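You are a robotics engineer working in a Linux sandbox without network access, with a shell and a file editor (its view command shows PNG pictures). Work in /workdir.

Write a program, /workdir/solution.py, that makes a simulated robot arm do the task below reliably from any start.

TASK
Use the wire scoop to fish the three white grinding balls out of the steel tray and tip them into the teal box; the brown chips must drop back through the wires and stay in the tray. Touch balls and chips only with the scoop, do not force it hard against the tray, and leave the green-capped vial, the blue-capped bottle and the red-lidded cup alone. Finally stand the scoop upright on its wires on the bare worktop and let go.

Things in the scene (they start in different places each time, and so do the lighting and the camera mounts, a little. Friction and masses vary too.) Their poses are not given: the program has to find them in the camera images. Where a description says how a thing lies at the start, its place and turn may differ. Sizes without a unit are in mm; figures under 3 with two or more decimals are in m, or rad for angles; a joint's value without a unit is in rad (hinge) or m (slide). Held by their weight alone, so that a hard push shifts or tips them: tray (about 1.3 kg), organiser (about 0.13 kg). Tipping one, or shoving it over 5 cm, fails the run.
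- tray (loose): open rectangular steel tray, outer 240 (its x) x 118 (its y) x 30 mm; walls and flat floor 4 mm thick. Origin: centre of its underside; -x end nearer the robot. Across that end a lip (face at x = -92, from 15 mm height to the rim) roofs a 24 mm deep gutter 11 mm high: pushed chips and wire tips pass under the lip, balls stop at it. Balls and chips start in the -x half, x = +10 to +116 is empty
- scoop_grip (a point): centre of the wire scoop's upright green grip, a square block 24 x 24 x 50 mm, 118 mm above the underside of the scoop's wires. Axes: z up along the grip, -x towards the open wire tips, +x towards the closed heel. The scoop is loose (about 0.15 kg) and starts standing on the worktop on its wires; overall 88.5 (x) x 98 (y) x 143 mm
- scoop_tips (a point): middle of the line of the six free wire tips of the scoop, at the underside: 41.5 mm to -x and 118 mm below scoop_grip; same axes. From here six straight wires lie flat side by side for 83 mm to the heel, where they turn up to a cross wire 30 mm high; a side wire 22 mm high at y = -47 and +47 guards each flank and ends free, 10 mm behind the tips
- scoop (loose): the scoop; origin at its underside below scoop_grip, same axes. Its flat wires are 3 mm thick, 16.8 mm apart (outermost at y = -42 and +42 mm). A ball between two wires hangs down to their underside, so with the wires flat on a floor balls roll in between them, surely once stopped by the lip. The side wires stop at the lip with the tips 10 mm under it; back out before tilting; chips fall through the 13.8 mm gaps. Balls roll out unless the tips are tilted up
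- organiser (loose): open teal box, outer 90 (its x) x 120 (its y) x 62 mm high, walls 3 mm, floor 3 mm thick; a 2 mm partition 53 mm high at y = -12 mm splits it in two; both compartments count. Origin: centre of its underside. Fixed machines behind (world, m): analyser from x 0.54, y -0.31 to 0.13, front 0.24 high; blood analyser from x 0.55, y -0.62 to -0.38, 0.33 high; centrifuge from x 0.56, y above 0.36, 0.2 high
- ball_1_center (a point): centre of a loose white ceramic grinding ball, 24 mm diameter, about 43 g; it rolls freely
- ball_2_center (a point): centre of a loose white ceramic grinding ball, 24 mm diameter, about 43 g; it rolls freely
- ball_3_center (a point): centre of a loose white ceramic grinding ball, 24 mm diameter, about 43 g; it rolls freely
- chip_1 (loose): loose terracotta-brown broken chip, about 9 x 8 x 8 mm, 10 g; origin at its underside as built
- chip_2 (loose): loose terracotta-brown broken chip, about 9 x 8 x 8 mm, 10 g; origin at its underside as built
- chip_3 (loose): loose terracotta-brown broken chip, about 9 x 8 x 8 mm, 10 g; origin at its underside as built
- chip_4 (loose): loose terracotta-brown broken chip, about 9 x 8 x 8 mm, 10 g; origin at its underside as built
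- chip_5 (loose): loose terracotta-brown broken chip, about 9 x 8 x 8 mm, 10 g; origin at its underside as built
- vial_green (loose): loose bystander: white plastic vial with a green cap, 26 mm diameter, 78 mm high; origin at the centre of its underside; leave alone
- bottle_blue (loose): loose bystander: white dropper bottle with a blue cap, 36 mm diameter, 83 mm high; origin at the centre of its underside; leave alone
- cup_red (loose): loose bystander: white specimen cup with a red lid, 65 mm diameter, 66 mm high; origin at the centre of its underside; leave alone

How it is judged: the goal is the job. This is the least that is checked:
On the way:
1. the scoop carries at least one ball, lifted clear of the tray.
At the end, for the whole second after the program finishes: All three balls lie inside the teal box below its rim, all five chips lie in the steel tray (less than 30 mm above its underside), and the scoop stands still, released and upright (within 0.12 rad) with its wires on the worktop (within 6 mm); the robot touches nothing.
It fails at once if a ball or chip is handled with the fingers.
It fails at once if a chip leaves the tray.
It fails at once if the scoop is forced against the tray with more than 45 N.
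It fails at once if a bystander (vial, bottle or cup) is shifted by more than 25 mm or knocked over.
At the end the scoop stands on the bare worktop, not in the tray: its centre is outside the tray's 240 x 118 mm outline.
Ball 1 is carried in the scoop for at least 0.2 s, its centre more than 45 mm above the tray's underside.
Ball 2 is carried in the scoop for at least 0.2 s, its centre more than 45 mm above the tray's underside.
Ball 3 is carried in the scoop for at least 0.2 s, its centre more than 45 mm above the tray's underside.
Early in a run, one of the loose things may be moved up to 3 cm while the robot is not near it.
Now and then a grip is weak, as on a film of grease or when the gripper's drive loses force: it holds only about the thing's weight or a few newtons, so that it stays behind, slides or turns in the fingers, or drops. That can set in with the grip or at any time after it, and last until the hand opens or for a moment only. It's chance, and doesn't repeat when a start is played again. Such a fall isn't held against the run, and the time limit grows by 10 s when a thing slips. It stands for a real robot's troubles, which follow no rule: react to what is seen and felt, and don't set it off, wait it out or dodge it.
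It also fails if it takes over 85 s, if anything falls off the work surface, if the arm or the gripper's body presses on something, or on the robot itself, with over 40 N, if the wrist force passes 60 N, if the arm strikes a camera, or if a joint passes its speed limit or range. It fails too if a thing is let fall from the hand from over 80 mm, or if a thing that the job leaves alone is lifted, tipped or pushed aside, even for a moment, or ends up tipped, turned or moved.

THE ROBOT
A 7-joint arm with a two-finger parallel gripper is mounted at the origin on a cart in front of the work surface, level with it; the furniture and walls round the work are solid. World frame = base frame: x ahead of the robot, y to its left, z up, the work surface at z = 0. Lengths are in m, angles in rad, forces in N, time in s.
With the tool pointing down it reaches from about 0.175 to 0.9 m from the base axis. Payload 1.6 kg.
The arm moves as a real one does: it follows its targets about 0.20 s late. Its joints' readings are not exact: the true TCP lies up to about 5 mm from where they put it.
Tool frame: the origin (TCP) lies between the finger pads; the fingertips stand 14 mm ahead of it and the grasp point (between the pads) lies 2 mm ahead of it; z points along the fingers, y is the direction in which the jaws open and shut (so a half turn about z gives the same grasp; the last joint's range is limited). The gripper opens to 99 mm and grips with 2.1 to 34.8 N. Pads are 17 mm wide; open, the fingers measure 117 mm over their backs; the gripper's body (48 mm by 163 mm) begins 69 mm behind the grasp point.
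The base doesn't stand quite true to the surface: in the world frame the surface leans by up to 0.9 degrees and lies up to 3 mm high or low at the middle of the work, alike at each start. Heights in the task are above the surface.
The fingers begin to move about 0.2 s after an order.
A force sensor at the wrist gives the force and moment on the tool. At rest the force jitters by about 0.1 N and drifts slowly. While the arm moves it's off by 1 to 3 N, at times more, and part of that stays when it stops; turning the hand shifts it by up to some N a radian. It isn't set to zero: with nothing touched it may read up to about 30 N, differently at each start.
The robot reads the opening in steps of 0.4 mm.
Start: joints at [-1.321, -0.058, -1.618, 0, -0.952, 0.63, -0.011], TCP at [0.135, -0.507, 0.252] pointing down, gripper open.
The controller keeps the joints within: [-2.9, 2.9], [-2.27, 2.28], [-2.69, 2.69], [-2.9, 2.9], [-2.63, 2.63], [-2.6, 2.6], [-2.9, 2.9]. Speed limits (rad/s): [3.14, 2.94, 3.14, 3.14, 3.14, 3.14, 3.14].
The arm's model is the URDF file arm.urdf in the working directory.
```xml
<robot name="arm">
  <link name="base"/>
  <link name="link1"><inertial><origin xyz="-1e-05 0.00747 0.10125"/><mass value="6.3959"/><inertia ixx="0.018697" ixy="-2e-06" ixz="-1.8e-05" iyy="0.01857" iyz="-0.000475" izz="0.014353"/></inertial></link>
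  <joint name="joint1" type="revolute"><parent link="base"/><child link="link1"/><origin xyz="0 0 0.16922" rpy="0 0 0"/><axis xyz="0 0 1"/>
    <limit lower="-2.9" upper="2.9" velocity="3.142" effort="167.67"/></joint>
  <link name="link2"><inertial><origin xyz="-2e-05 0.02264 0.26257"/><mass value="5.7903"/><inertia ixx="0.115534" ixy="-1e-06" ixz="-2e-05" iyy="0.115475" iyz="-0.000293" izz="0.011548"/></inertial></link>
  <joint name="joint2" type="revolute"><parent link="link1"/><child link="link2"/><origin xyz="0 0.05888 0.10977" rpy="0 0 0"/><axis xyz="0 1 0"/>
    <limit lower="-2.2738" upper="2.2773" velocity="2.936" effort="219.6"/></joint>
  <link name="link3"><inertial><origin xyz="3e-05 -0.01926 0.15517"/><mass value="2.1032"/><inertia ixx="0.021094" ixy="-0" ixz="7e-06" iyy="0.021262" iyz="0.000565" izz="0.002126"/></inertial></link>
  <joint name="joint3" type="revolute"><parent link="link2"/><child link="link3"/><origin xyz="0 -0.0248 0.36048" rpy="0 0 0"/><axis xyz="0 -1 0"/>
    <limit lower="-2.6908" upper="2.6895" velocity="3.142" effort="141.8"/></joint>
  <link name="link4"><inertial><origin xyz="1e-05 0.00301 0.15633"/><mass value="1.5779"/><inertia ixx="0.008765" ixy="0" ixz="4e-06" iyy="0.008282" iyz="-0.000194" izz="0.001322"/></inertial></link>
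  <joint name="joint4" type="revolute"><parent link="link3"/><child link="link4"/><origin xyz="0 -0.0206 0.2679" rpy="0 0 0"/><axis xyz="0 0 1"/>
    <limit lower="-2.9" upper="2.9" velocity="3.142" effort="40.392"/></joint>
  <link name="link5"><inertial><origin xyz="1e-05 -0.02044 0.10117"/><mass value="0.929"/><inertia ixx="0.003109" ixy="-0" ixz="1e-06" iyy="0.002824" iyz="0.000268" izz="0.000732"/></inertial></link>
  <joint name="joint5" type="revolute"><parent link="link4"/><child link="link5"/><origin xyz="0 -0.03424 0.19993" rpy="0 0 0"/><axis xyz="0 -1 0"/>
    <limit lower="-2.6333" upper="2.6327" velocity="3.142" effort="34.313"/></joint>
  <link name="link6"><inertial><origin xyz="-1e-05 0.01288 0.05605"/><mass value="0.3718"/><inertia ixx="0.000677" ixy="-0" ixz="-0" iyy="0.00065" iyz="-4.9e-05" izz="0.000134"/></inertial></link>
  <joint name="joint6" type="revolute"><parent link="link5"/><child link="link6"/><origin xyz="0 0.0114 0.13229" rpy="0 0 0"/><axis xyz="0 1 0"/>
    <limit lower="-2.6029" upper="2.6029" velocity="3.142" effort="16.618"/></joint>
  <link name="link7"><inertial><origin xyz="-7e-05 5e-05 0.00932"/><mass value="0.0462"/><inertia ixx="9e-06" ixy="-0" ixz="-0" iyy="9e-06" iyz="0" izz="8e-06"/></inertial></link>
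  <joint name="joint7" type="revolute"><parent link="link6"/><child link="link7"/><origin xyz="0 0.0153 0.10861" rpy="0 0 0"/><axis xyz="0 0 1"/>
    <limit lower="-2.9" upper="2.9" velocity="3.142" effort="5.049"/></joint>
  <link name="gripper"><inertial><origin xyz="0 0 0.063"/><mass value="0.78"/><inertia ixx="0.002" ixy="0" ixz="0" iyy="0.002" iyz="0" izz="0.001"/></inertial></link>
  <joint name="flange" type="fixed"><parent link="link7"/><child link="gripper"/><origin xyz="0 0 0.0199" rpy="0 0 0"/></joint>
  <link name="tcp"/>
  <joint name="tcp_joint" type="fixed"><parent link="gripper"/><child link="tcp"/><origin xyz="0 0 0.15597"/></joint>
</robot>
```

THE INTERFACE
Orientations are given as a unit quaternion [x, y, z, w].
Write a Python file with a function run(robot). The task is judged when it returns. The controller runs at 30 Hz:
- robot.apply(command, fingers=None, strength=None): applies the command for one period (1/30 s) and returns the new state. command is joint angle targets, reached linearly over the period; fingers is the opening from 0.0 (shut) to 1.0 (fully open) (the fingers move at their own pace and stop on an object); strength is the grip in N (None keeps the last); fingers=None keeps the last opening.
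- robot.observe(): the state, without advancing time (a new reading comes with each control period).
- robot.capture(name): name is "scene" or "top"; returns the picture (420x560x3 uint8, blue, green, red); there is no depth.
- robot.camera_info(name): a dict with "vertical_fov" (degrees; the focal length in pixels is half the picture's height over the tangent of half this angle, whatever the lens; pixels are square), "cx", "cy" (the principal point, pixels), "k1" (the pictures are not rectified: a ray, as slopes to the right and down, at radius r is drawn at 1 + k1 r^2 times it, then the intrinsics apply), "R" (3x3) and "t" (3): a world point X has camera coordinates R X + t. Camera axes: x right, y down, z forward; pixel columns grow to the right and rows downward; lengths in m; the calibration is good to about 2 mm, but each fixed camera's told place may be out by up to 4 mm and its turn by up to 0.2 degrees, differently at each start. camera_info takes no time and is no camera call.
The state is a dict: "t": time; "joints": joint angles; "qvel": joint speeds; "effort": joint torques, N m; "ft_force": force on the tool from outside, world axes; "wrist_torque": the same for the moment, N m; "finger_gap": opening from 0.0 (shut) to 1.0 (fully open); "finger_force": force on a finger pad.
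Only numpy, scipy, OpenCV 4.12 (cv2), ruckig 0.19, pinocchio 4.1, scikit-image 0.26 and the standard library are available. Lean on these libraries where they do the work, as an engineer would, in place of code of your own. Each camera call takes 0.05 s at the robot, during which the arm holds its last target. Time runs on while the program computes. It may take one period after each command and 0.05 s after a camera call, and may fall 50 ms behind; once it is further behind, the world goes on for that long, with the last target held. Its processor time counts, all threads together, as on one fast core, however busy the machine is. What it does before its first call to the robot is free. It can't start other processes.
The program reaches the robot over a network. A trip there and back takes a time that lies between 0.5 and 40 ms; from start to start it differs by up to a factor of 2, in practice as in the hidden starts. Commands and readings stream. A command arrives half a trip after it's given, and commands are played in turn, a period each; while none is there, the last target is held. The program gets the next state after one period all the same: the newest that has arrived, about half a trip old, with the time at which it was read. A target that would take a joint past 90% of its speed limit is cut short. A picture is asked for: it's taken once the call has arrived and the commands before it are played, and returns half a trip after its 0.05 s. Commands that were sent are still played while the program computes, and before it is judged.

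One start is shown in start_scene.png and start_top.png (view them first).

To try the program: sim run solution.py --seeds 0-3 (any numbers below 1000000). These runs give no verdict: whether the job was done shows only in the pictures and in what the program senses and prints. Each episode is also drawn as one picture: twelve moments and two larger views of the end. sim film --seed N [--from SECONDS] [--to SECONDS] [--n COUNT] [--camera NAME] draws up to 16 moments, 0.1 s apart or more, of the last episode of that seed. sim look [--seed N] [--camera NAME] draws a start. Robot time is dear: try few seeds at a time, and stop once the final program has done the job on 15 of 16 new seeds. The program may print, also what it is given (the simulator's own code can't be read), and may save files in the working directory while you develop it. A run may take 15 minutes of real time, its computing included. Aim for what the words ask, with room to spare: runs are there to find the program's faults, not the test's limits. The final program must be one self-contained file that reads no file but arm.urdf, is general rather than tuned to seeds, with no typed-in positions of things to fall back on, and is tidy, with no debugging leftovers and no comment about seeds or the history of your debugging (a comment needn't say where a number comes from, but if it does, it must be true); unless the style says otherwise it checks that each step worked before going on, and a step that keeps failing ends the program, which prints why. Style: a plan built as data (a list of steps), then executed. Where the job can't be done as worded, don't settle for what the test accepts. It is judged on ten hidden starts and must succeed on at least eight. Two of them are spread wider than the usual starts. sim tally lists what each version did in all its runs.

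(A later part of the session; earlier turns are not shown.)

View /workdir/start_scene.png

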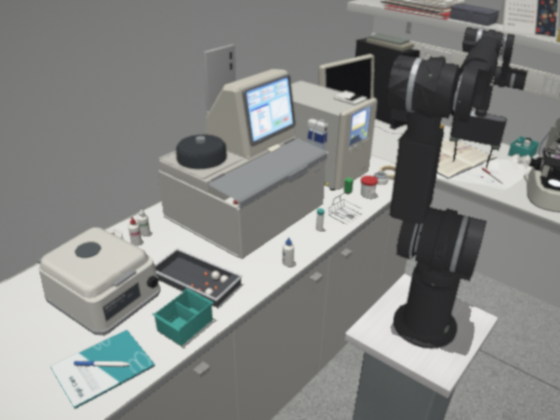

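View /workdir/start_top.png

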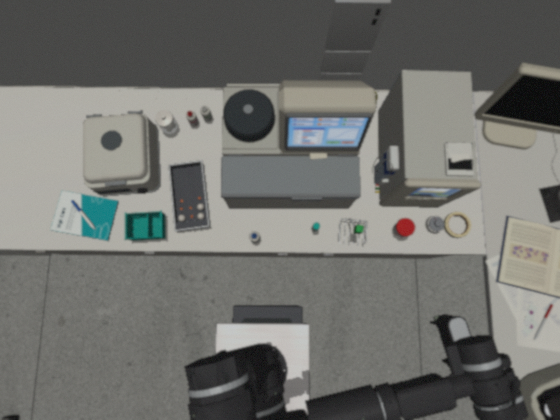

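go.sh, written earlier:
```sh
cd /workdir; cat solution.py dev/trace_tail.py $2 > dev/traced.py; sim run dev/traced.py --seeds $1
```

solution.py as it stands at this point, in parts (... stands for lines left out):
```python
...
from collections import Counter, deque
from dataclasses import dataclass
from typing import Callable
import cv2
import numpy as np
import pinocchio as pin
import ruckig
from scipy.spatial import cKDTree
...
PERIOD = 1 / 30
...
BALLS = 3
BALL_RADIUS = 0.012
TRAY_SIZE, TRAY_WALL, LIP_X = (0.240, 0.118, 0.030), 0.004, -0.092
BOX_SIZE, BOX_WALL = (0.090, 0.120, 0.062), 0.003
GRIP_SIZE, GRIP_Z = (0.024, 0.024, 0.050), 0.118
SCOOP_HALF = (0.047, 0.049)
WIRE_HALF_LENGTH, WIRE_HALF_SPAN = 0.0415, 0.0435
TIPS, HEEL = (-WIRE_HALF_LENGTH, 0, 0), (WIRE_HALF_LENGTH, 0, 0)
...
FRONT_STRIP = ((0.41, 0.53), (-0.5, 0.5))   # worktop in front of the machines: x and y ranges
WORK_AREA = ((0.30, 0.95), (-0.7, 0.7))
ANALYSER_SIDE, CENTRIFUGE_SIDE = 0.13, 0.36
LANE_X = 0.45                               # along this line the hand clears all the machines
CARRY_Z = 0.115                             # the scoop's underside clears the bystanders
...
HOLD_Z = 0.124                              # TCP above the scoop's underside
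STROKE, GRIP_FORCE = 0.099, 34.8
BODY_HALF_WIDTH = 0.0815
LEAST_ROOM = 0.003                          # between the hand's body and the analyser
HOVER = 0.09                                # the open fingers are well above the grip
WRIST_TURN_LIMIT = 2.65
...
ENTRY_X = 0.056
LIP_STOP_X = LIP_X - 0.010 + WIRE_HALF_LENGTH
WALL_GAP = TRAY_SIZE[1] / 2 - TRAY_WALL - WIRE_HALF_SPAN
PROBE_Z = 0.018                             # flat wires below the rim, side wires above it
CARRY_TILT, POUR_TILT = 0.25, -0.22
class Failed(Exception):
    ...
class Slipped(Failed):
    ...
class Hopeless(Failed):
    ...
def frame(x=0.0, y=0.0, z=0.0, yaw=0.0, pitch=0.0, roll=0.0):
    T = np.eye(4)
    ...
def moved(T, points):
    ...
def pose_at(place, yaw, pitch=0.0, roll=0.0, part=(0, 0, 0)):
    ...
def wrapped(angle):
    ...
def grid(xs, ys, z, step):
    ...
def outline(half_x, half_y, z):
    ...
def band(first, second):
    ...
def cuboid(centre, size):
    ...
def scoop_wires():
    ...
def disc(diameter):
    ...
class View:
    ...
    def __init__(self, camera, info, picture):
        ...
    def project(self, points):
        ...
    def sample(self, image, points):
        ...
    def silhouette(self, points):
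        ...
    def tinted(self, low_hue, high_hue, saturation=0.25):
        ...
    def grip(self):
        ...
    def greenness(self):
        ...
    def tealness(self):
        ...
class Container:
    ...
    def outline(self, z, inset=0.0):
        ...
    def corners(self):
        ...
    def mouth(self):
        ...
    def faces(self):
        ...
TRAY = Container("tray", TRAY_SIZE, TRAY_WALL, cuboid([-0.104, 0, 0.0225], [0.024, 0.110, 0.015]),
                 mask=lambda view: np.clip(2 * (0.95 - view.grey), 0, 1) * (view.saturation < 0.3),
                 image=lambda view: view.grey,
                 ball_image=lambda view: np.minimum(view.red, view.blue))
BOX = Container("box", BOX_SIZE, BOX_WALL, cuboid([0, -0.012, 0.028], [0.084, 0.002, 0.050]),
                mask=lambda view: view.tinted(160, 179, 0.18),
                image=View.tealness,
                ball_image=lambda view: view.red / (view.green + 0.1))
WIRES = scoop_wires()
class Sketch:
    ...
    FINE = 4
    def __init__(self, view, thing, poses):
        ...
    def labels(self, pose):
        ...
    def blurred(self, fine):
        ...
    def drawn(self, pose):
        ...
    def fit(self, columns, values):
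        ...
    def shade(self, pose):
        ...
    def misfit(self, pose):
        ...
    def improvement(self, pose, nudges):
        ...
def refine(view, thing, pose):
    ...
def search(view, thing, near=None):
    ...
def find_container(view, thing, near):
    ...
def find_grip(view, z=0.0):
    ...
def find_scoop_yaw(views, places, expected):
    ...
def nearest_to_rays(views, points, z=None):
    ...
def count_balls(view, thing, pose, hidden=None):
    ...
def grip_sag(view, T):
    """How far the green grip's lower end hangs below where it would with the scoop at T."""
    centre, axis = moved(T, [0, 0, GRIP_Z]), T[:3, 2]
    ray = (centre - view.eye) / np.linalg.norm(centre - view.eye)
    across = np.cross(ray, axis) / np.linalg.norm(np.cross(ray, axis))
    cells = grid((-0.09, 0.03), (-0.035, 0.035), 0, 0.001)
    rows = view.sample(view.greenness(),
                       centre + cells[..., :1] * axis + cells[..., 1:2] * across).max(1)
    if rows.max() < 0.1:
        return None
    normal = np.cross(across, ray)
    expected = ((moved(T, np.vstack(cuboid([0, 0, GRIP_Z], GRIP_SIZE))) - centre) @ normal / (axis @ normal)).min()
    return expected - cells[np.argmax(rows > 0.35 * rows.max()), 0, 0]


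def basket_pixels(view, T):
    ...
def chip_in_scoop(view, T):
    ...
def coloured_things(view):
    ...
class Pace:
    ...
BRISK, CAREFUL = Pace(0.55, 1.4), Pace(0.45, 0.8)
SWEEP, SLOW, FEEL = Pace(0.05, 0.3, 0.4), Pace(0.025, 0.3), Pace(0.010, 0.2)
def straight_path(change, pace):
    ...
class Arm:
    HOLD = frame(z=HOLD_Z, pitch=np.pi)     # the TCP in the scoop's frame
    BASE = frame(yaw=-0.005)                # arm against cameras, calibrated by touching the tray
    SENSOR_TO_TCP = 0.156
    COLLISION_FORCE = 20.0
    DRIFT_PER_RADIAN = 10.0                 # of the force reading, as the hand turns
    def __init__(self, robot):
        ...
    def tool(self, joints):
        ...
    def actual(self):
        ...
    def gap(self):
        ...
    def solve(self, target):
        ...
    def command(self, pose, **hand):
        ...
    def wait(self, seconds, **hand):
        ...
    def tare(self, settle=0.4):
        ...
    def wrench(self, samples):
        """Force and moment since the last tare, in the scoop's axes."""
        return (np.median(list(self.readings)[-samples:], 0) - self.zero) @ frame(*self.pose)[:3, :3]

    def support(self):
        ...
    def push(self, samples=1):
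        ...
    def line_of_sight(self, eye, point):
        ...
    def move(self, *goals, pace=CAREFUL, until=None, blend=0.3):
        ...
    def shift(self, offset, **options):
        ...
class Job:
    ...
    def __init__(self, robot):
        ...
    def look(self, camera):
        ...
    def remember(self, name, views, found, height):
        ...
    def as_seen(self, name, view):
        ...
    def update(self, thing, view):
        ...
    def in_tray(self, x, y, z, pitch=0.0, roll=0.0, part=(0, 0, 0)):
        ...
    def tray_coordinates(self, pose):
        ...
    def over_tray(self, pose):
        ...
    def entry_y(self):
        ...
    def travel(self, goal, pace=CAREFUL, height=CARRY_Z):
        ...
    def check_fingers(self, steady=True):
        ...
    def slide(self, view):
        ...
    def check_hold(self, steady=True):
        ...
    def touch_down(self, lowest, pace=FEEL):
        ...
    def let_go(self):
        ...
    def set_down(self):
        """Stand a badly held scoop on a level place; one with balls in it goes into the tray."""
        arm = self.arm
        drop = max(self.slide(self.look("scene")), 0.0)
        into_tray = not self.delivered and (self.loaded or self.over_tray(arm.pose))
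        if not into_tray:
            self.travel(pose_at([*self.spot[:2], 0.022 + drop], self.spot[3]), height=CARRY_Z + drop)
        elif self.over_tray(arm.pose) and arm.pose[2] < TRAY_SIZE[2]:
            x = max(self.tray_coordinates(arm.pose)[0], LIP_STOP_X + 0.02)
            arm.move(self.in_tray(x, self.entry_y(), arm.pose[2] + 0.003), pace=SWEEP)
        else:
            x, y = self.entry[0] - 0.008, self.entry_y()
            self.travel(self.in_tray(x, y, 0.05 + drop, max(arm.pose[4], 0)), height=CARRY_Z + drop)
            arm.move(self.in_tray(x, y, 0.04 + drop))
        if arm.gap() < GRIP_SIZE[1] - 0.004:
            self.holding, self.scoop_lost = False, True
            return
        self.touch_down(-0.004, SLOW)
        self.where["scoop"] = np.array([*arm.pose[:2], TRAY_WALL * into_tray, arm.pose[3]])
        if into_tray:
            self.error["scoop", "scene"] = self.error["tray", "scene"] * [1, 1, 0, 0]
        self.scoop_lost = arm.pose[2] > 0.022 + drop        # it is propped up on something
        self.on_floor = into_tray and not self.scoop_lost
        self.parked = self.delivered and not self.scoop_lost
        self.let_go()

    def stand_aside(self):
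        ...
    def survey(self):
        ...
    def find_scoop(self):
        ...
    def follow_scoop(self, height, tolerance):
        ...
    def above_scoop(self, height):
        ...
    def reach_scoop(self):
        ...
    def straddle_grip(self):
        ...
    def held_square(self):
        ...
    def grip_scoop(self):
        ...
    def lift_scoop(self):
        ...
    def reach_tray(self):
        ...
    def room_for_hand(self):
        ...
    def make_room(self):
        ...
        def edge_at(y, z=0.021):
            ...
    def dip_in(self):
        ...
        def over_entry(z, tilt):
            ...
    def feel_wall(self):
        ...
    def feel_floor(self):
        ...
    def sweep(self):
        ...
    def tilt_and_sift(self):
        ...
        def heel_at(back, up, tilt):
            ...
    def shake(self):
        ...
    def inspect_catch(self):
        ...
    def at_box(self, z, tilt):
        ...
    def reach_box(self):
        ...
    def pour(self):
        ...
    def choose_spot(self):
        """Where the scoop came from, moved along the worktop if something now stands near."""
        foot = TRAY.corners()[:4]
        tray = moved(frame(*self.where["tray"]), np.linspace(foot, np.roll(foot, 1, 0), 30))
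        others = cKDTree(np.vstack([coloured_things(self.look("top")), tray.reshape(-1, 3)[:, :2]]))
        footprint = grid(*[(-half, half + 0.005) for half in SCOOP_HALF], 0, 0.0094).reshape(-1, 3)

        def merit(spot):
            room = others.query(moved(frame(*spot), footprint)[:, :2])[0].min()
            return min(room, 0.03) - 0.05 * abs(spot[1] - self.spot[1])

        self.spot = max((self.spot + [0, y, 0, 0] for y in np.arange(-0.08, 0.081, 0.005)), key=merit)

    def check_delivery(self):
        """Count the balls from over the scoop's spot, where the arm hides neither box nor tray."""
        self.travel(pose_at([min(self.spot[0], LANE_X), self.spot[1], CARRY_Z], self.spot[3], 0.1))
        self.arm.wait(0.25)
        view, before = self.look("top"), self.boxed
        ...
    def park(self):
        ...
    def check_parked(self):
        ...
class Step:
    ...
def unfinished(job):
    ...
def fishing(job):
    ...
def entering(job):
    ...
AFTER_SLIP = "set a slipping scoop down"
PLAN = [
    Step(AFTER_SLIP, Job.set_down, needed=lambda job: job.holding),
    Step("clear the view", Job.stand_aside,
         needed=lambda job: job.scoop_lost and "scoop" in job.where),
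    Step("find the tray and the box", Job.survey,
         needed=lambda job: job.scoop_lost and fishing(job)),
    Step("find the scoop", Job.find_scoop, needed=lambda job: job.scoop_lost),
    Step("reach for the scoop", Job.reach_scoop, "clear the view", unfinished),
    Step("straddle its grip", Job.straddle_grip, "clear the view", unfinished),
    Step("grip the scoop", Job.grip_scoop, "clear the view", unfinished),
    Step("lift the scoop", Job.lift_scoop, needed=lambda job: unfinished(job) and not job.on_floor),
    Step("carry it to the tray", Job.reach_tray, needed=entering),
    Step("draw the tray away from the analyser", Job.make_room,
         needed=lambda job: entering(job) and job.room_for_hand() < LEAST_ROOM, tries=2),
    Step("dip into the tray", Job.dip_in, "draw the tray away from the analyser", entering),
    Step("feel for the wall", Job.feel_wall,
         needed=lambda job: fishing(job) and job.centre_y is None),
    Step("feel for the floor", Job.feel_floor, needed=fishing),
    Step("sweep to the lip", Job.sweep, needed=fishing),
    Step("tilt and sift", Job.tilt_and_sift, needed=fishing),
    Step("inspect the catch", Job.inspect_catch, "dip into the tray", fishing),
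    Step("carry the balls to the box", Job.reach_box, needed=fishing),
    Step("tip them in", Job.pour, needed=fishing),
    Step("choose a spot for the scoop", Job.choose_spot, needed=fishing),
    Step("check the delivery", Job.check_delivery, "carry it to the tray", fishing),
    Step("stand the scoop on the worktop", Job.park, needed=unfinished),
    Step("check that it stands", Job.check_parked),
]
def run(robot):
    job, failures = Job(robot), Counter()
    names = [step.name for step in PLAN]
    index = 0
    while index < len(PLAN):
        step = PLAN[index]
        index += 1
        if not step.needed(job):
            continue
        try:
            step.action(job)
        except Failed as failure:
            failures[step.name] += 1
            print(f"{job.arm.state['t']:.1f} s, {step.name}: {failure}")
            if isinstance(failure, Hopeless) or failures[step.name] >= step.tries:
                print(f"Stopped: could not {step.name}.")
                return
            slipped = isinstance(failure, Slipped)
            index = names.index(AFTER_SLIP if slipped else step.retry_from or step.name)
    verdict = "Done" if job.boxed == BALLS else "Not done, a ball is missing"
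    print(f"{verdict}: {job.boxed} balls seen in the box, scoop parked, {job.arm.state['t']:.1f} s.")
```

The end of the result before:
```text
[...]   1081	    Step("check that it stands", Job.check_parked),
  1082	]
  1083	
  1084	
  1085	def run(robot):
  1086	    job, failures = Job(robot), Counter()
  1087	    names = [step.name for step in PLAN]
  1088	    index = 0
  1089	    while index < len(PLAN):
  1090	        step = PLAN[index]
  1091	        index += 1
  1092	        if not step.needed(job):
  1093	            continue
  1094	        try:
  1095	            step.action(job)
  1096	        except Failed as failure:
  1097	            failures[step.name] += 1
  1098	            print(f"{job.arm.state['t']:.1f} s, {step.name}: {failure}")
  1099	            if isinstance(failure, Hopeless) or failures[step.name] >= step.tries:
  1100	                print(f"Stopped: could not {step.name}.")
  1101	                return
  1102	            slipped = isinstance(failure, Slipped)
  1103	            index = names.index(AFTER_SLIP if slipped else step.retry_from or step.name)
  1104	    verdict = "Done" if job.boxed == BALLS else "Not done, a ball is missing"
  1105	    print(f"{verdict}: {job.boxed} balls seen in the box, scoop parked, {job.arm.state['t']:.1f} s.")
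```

```bash
cd /workdir; python3 - <<'E'
s=open('solution.py').read()
def rep(a,b):
    global s
    assert s.count(a)==1,a
    s=s.replace(a,b)
rep("""    expected = ((moved(T, np.vstack(cuboid([0, 0, GRIP_Z], GRIP_SIZE))) - centre) @ normal / (axis @ normal)).min()
""","""    corners = moved(T, np.vstack(cuboid([0, 0, GRIP_Z], GRIP_SIZE)))
    expected = ((corners - centre) @ normal / (axis @ normal)).min()
""")
rep("""        return (np.median(list(self.readings)[-samples:], 0) - self.zero) @ frame(*self.pose)[:3, :3]
""","""        change = np.median(list(self.readings)[-samples:], 0) - self.zero
        return change @ frame(*self.pose)[:3, :3]
""")
rep("""            self.travel(pose_at([*self.spot[:2], 0.022 + drop], self.spot[3]), height=CARRY_Z + drop)
""","""            over_spot = pose_at([*self.spot[:2], 0.022 + drop], self.spot[3])
            self.travel(over_spot, height=CARRY_Z + drop)
""")
rep("""        self.spot = max((self.spot + [0, y, 0, 0] for y in np.arange(-0.08, 0.081, 0.005)), key=merit)
""","""        spots = [self.spot + [0, y, 0, 0] for y in np.arange(-0.08, 0.081, 0.005)]
        self.spot = max(spots, key=merit)
""")
rep("""    print(f"{verdict}: {job.boxed} balls seen in the box, scoop parked, {job.arm.state['t']:.1f} s.")
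""","""    print(f"{job.arm.state['t']:.1f} s, {verdict}: {job.boxed} balls in the box, scoop parked.")
""")
rep('"Done" if job.boxed == BALLS else "Not done, a ball is missing"','"done" if job.boxed == BALLS else "not done, a ball is missing"')
open('solution.py','w').write(s)
E
awk 'length>100{print FNR": "$0}' solution.py; python3 -c "import solution"; cat /tmp/f1.py; bash dev/go.sh 4 /tmp/f1.py
```

```text
# (step, seconds into it, kind) chosen by the tray's place so that each seed gets another one
import os
_F={};
def _fault(s,k):
    if 'plan' not in _F:
        if not _J or 'tray' not in _J[0].where:return
        w=_J[0].where['tray'];_F['plan']=min(CASES,key=lambda c:abs(c[0]-w[0])+abs(c[1]-w[1]))[2:];print('FAULT',_F['plan'])
    tag,dt,kind=_F['plan']
    if _F.get('done'):return
    if _tag[0]==tag:_F.setdefault('t',s.state['t']+dt)
    if s.state['t']>_F.get('t',1e9):
        if kind=='weak':
            if k.get('fingers',0)>.4:_F['done']=1;k['strength']=GRIP_FORCE
            else:k['strength']=2.1
        else:
            k['fingers']=.32 if s.state['t']<_F['t']+.35 else 0.
            if k['fingers']==0:_F['done']=1
CASES=[(.557,.238,'lift_scoop',.6,'drop'),(.539,.243,'dip_in',.3,'drop'),(.582,.248,'reach_box',1.5,'weak'),(.564,.262,'inspect_catch',.3,'drop')]
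seed 4: ran (86.48 s, 2.54 s of it while the program computed)
  peaks (forces smoothed over 0.04 s; joint_speed as a share of its limit): {'wrist_N': 11.12, 'joint_speed': 0.63}
  printed:
    FAULT ('inspect_catch', 0.3, 'drop')
    29.9 s, inspect the catch: the scoop is not between the fingers
    41.6 s, lift the scoop: the scoop was not standing level and free when it was gripped
    85.0 s, done: 3 balls in the box, scoop parked.
    data/tr_925482696.pkl | survey@0.0 | find_scoop@0.0 | reach_scoop@0.0 | straddle_grip@4.2 | grip_scoop@7.3 sag=-7 | lift_scoop@8.2 sag=-7 | reach_tray@9.3 sag=-6 | dip_in@12.8 | feel_wall@15.9 centre_y=1.3 | feel_floor@17.6 floor_z=6.4 | sweep@20.3 lip_x=-59.4 | tilt_and_sift@24.9 | inspect_catch@28.8 | stand_aside@29.9 | survey@32.3 | find_scoop@32.3 | reach_scoop@32.3 | straddle_grip@35.6 | grip_scoop@38.0 sag=-6 | lift_scoop@39.8 sag=-5 | set_down@41.6 sag=-5 | reach_scoop@46.9 | straddle_grip@47.0 | grip_scoop@49.5 sag=-6 | feel_wall@50.5 centre_y=1.7 | feel_floor@52.9 floor_z=4.8 | sweep@55.7 lip_x=-60.7 | tilt_and_sift@61.9 | inspect_catch@65.8 sag=-6 | reach_box@66.9 sag=-6 | pour@71.0 | choose_spot@76.3 | check_delivery@76.3 | park@79.1 sag=-8 | check_parked@84.7
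    {'tray': [0.561, 0.262, 0.0, -0.011], 'box': [0.462, -0.28, 0.0, -0.012], 'scoop': [0.613, 0.262, 0.004, 0.01]}
seed 4 drawn, picture: /workdir/pics/film_73_4.png
1 run
```

View /workdir/pics/film_73_4.png

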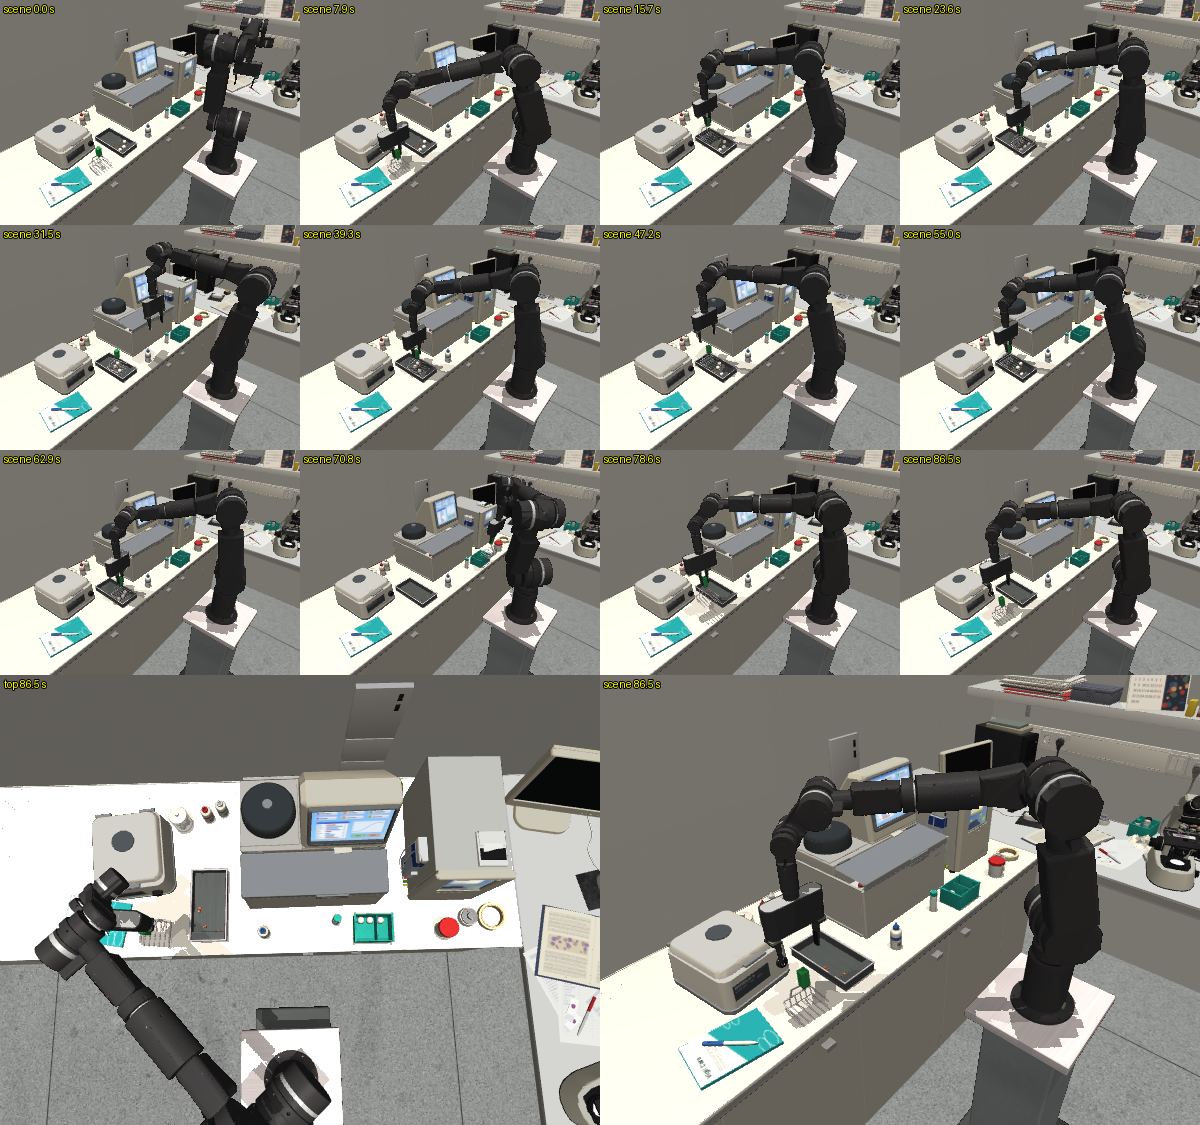

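```bash
cd /workdir; md5sum solution.py; sim run solution.py --seeds 200-203
```

```text
c9385eb7fa52bf9940ca5e8c8348de6b  solution.py
seed 200: ran (49.86 s, 1.41 s of it while the program computed)
  peaks (forces smoothed over 0.04 s; joint_speed as a share of its limit): {'wrist_N': 8.62, 'joint_speed': 0.62}
  printed:
    48.5 s, done: 3 balls in the box, scoop parked.
seed 201: ran (49.47 s, 1.33 s of it while the program computed)
  peaks (forces smoothed over 0.04 s; joint_speed as a share of its limit): {'wrist_N': 12.71, 'joint_speed': 0.53}
  printed:
    48.1 s, done: 3 balls in the box, scoop parked.
seed 202: ran (48.66 s, 1.42 s of it while the program computed)
  peaks (forces smoothed over 0.04 s; joint_speed as a share of its limit): {'wrist_N': 9.74, 'joint_speed': 0.62}
  printed:
    47.3 s, done: 3 balls in the box, scoop parked.
seed 203: ran (50.0 s, 1.47 s of it while the program computed)
  peaks (forces smoothed over 0.04 s; joint_speed as a share of its limit): {'wrist_N': 9.0, 'joint_speed': 0.62}
  printed:
    48.6 s, done: 3 balls in the box, scoop parked.
seed 200 drawn, picture: /workdir/pics/film_77_200.png
seed 201 drawn, picture: /workdir/pics/film_77_201.png
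seed 202 drawn, picture: /workdir/pics/film_77_202.png
seed 203 drawn, picture: /workdir/pics/film_77_203.png
4 run
```

```bash
cd /workdir; cat > dev/ends.py <<'E'
import sys,cv2,numpy as np
rows=[]
for f in sys.argv[2:]:
    im=cv2.imread(f); e=im[-450:]
    st=cv2.resize(im[:225,:300][40:200,20:230],None,fx=2.25,fy=2.25,interpolation=cv2.INTER_CUBIC)
    top=cv2.resize(e[130:310,60:520],None,fx=2,fy=2,interpolation=cv2.INTER_CUBIC)
    sc=cv2.resize(e[140:380,680:1030],None,fx=1.5,fy=1.5,interpolation=cv2.INTER_CUBIC)
    r=np.hstack([st[:360],top,sc]); cv2.putText(r,f[-7:-4],(5,25),0,.9,(0,0,255),2); rows.append(r)
cv2.imwrite(sys.argv[1],np.vstack(rows))
E
python3 dev/ends.py /tmp/e.png pics/film_77_20[0-3].png
```

View /tmp/e.png

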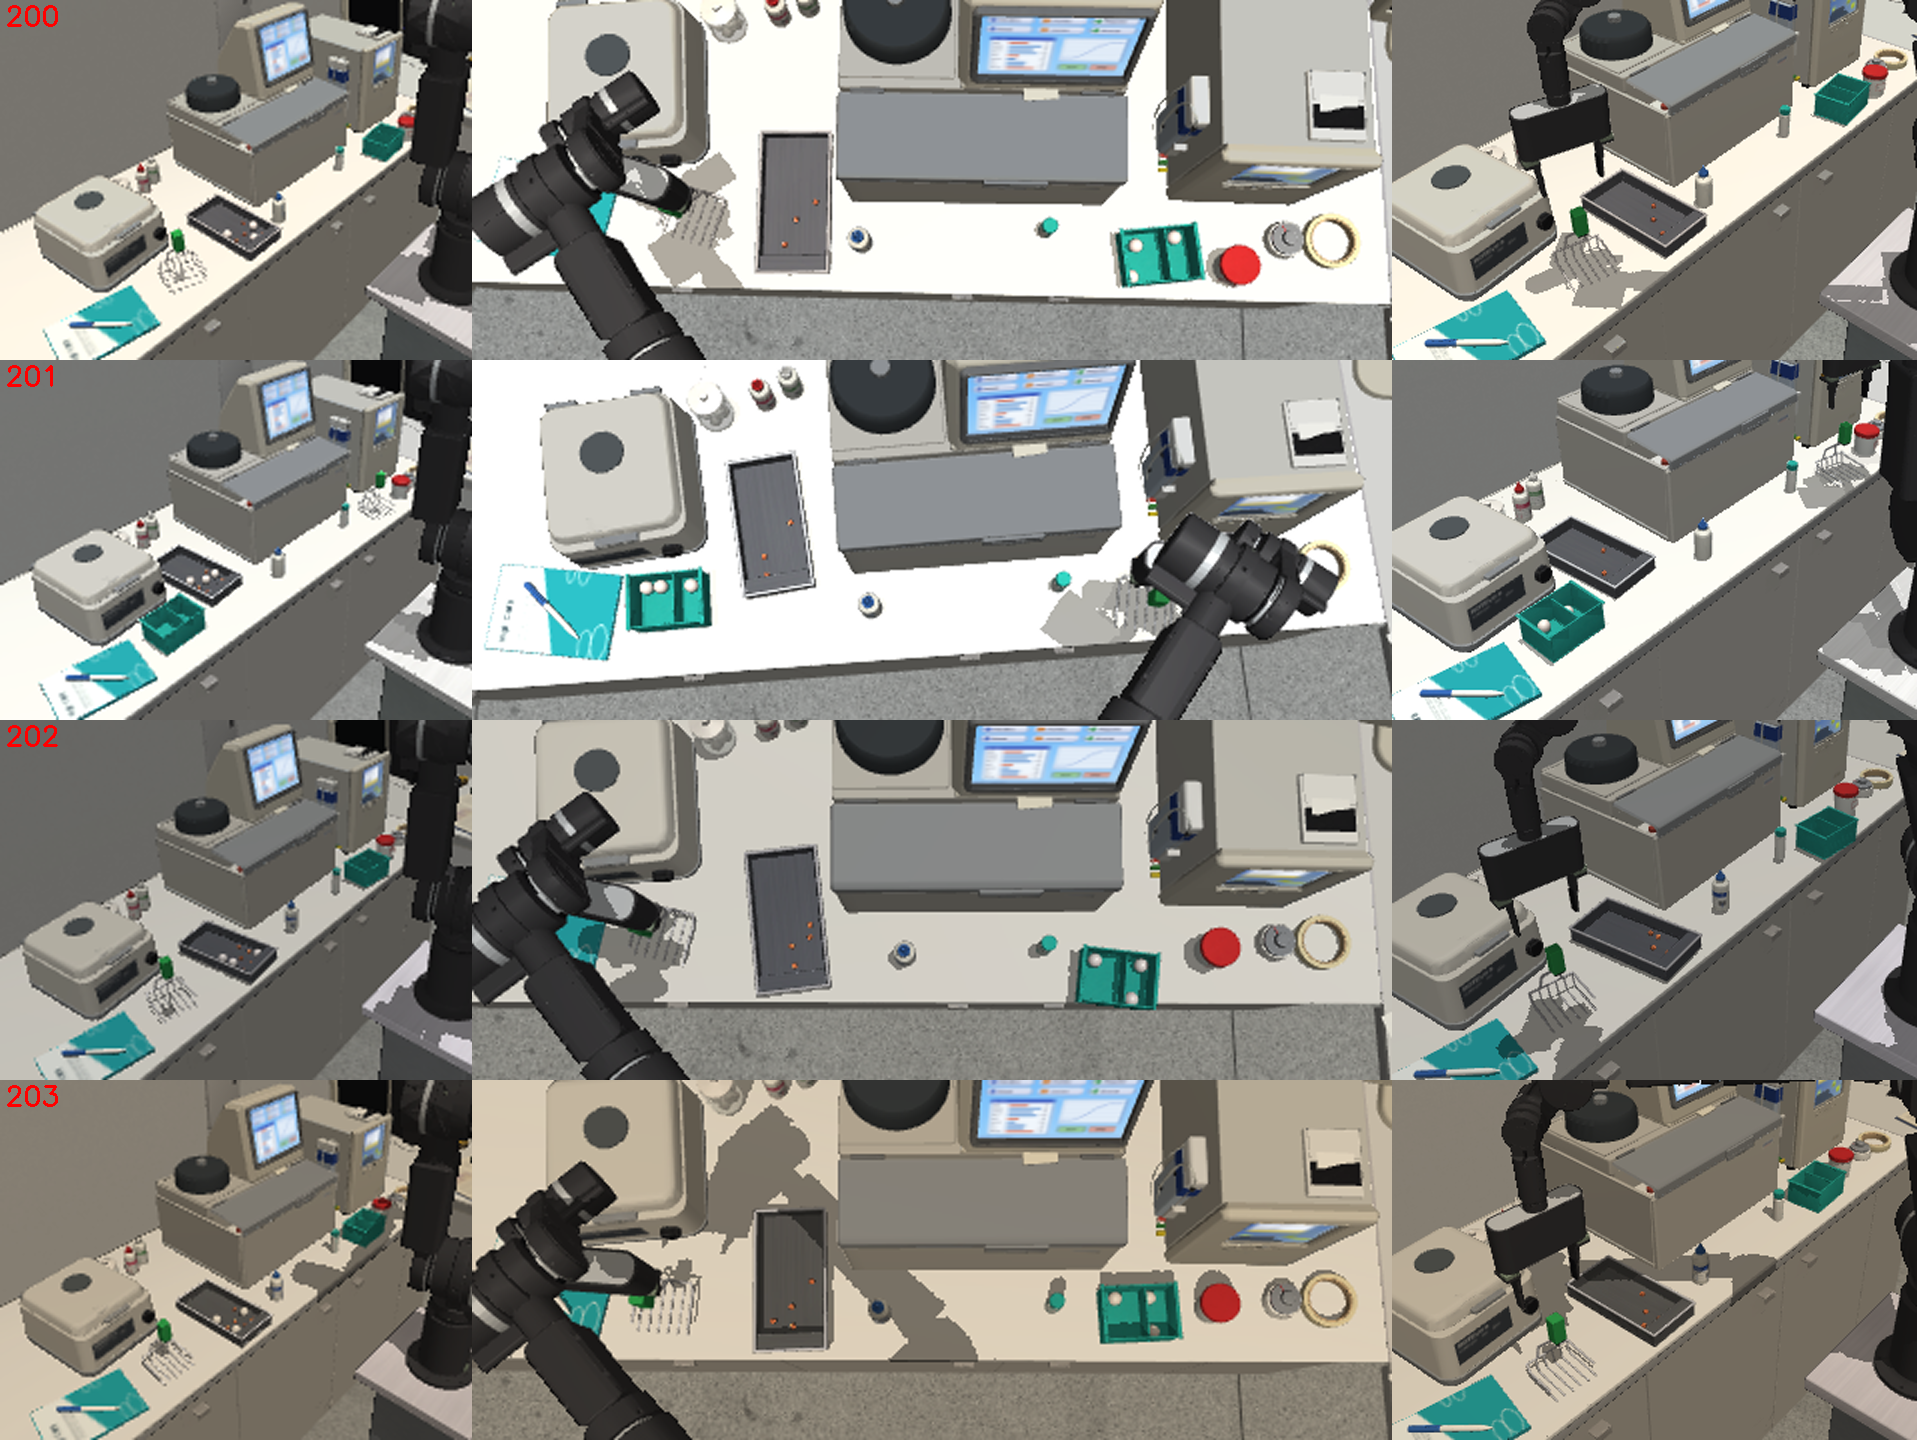

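```bash
cd /workdir; sim film --seed 202 --from 41 --to 48.6 --n 12 --camera scene
```

```text
picture: /workdir/pics/part_4_202.png
```

View /workdir/pics/part_4_202.png

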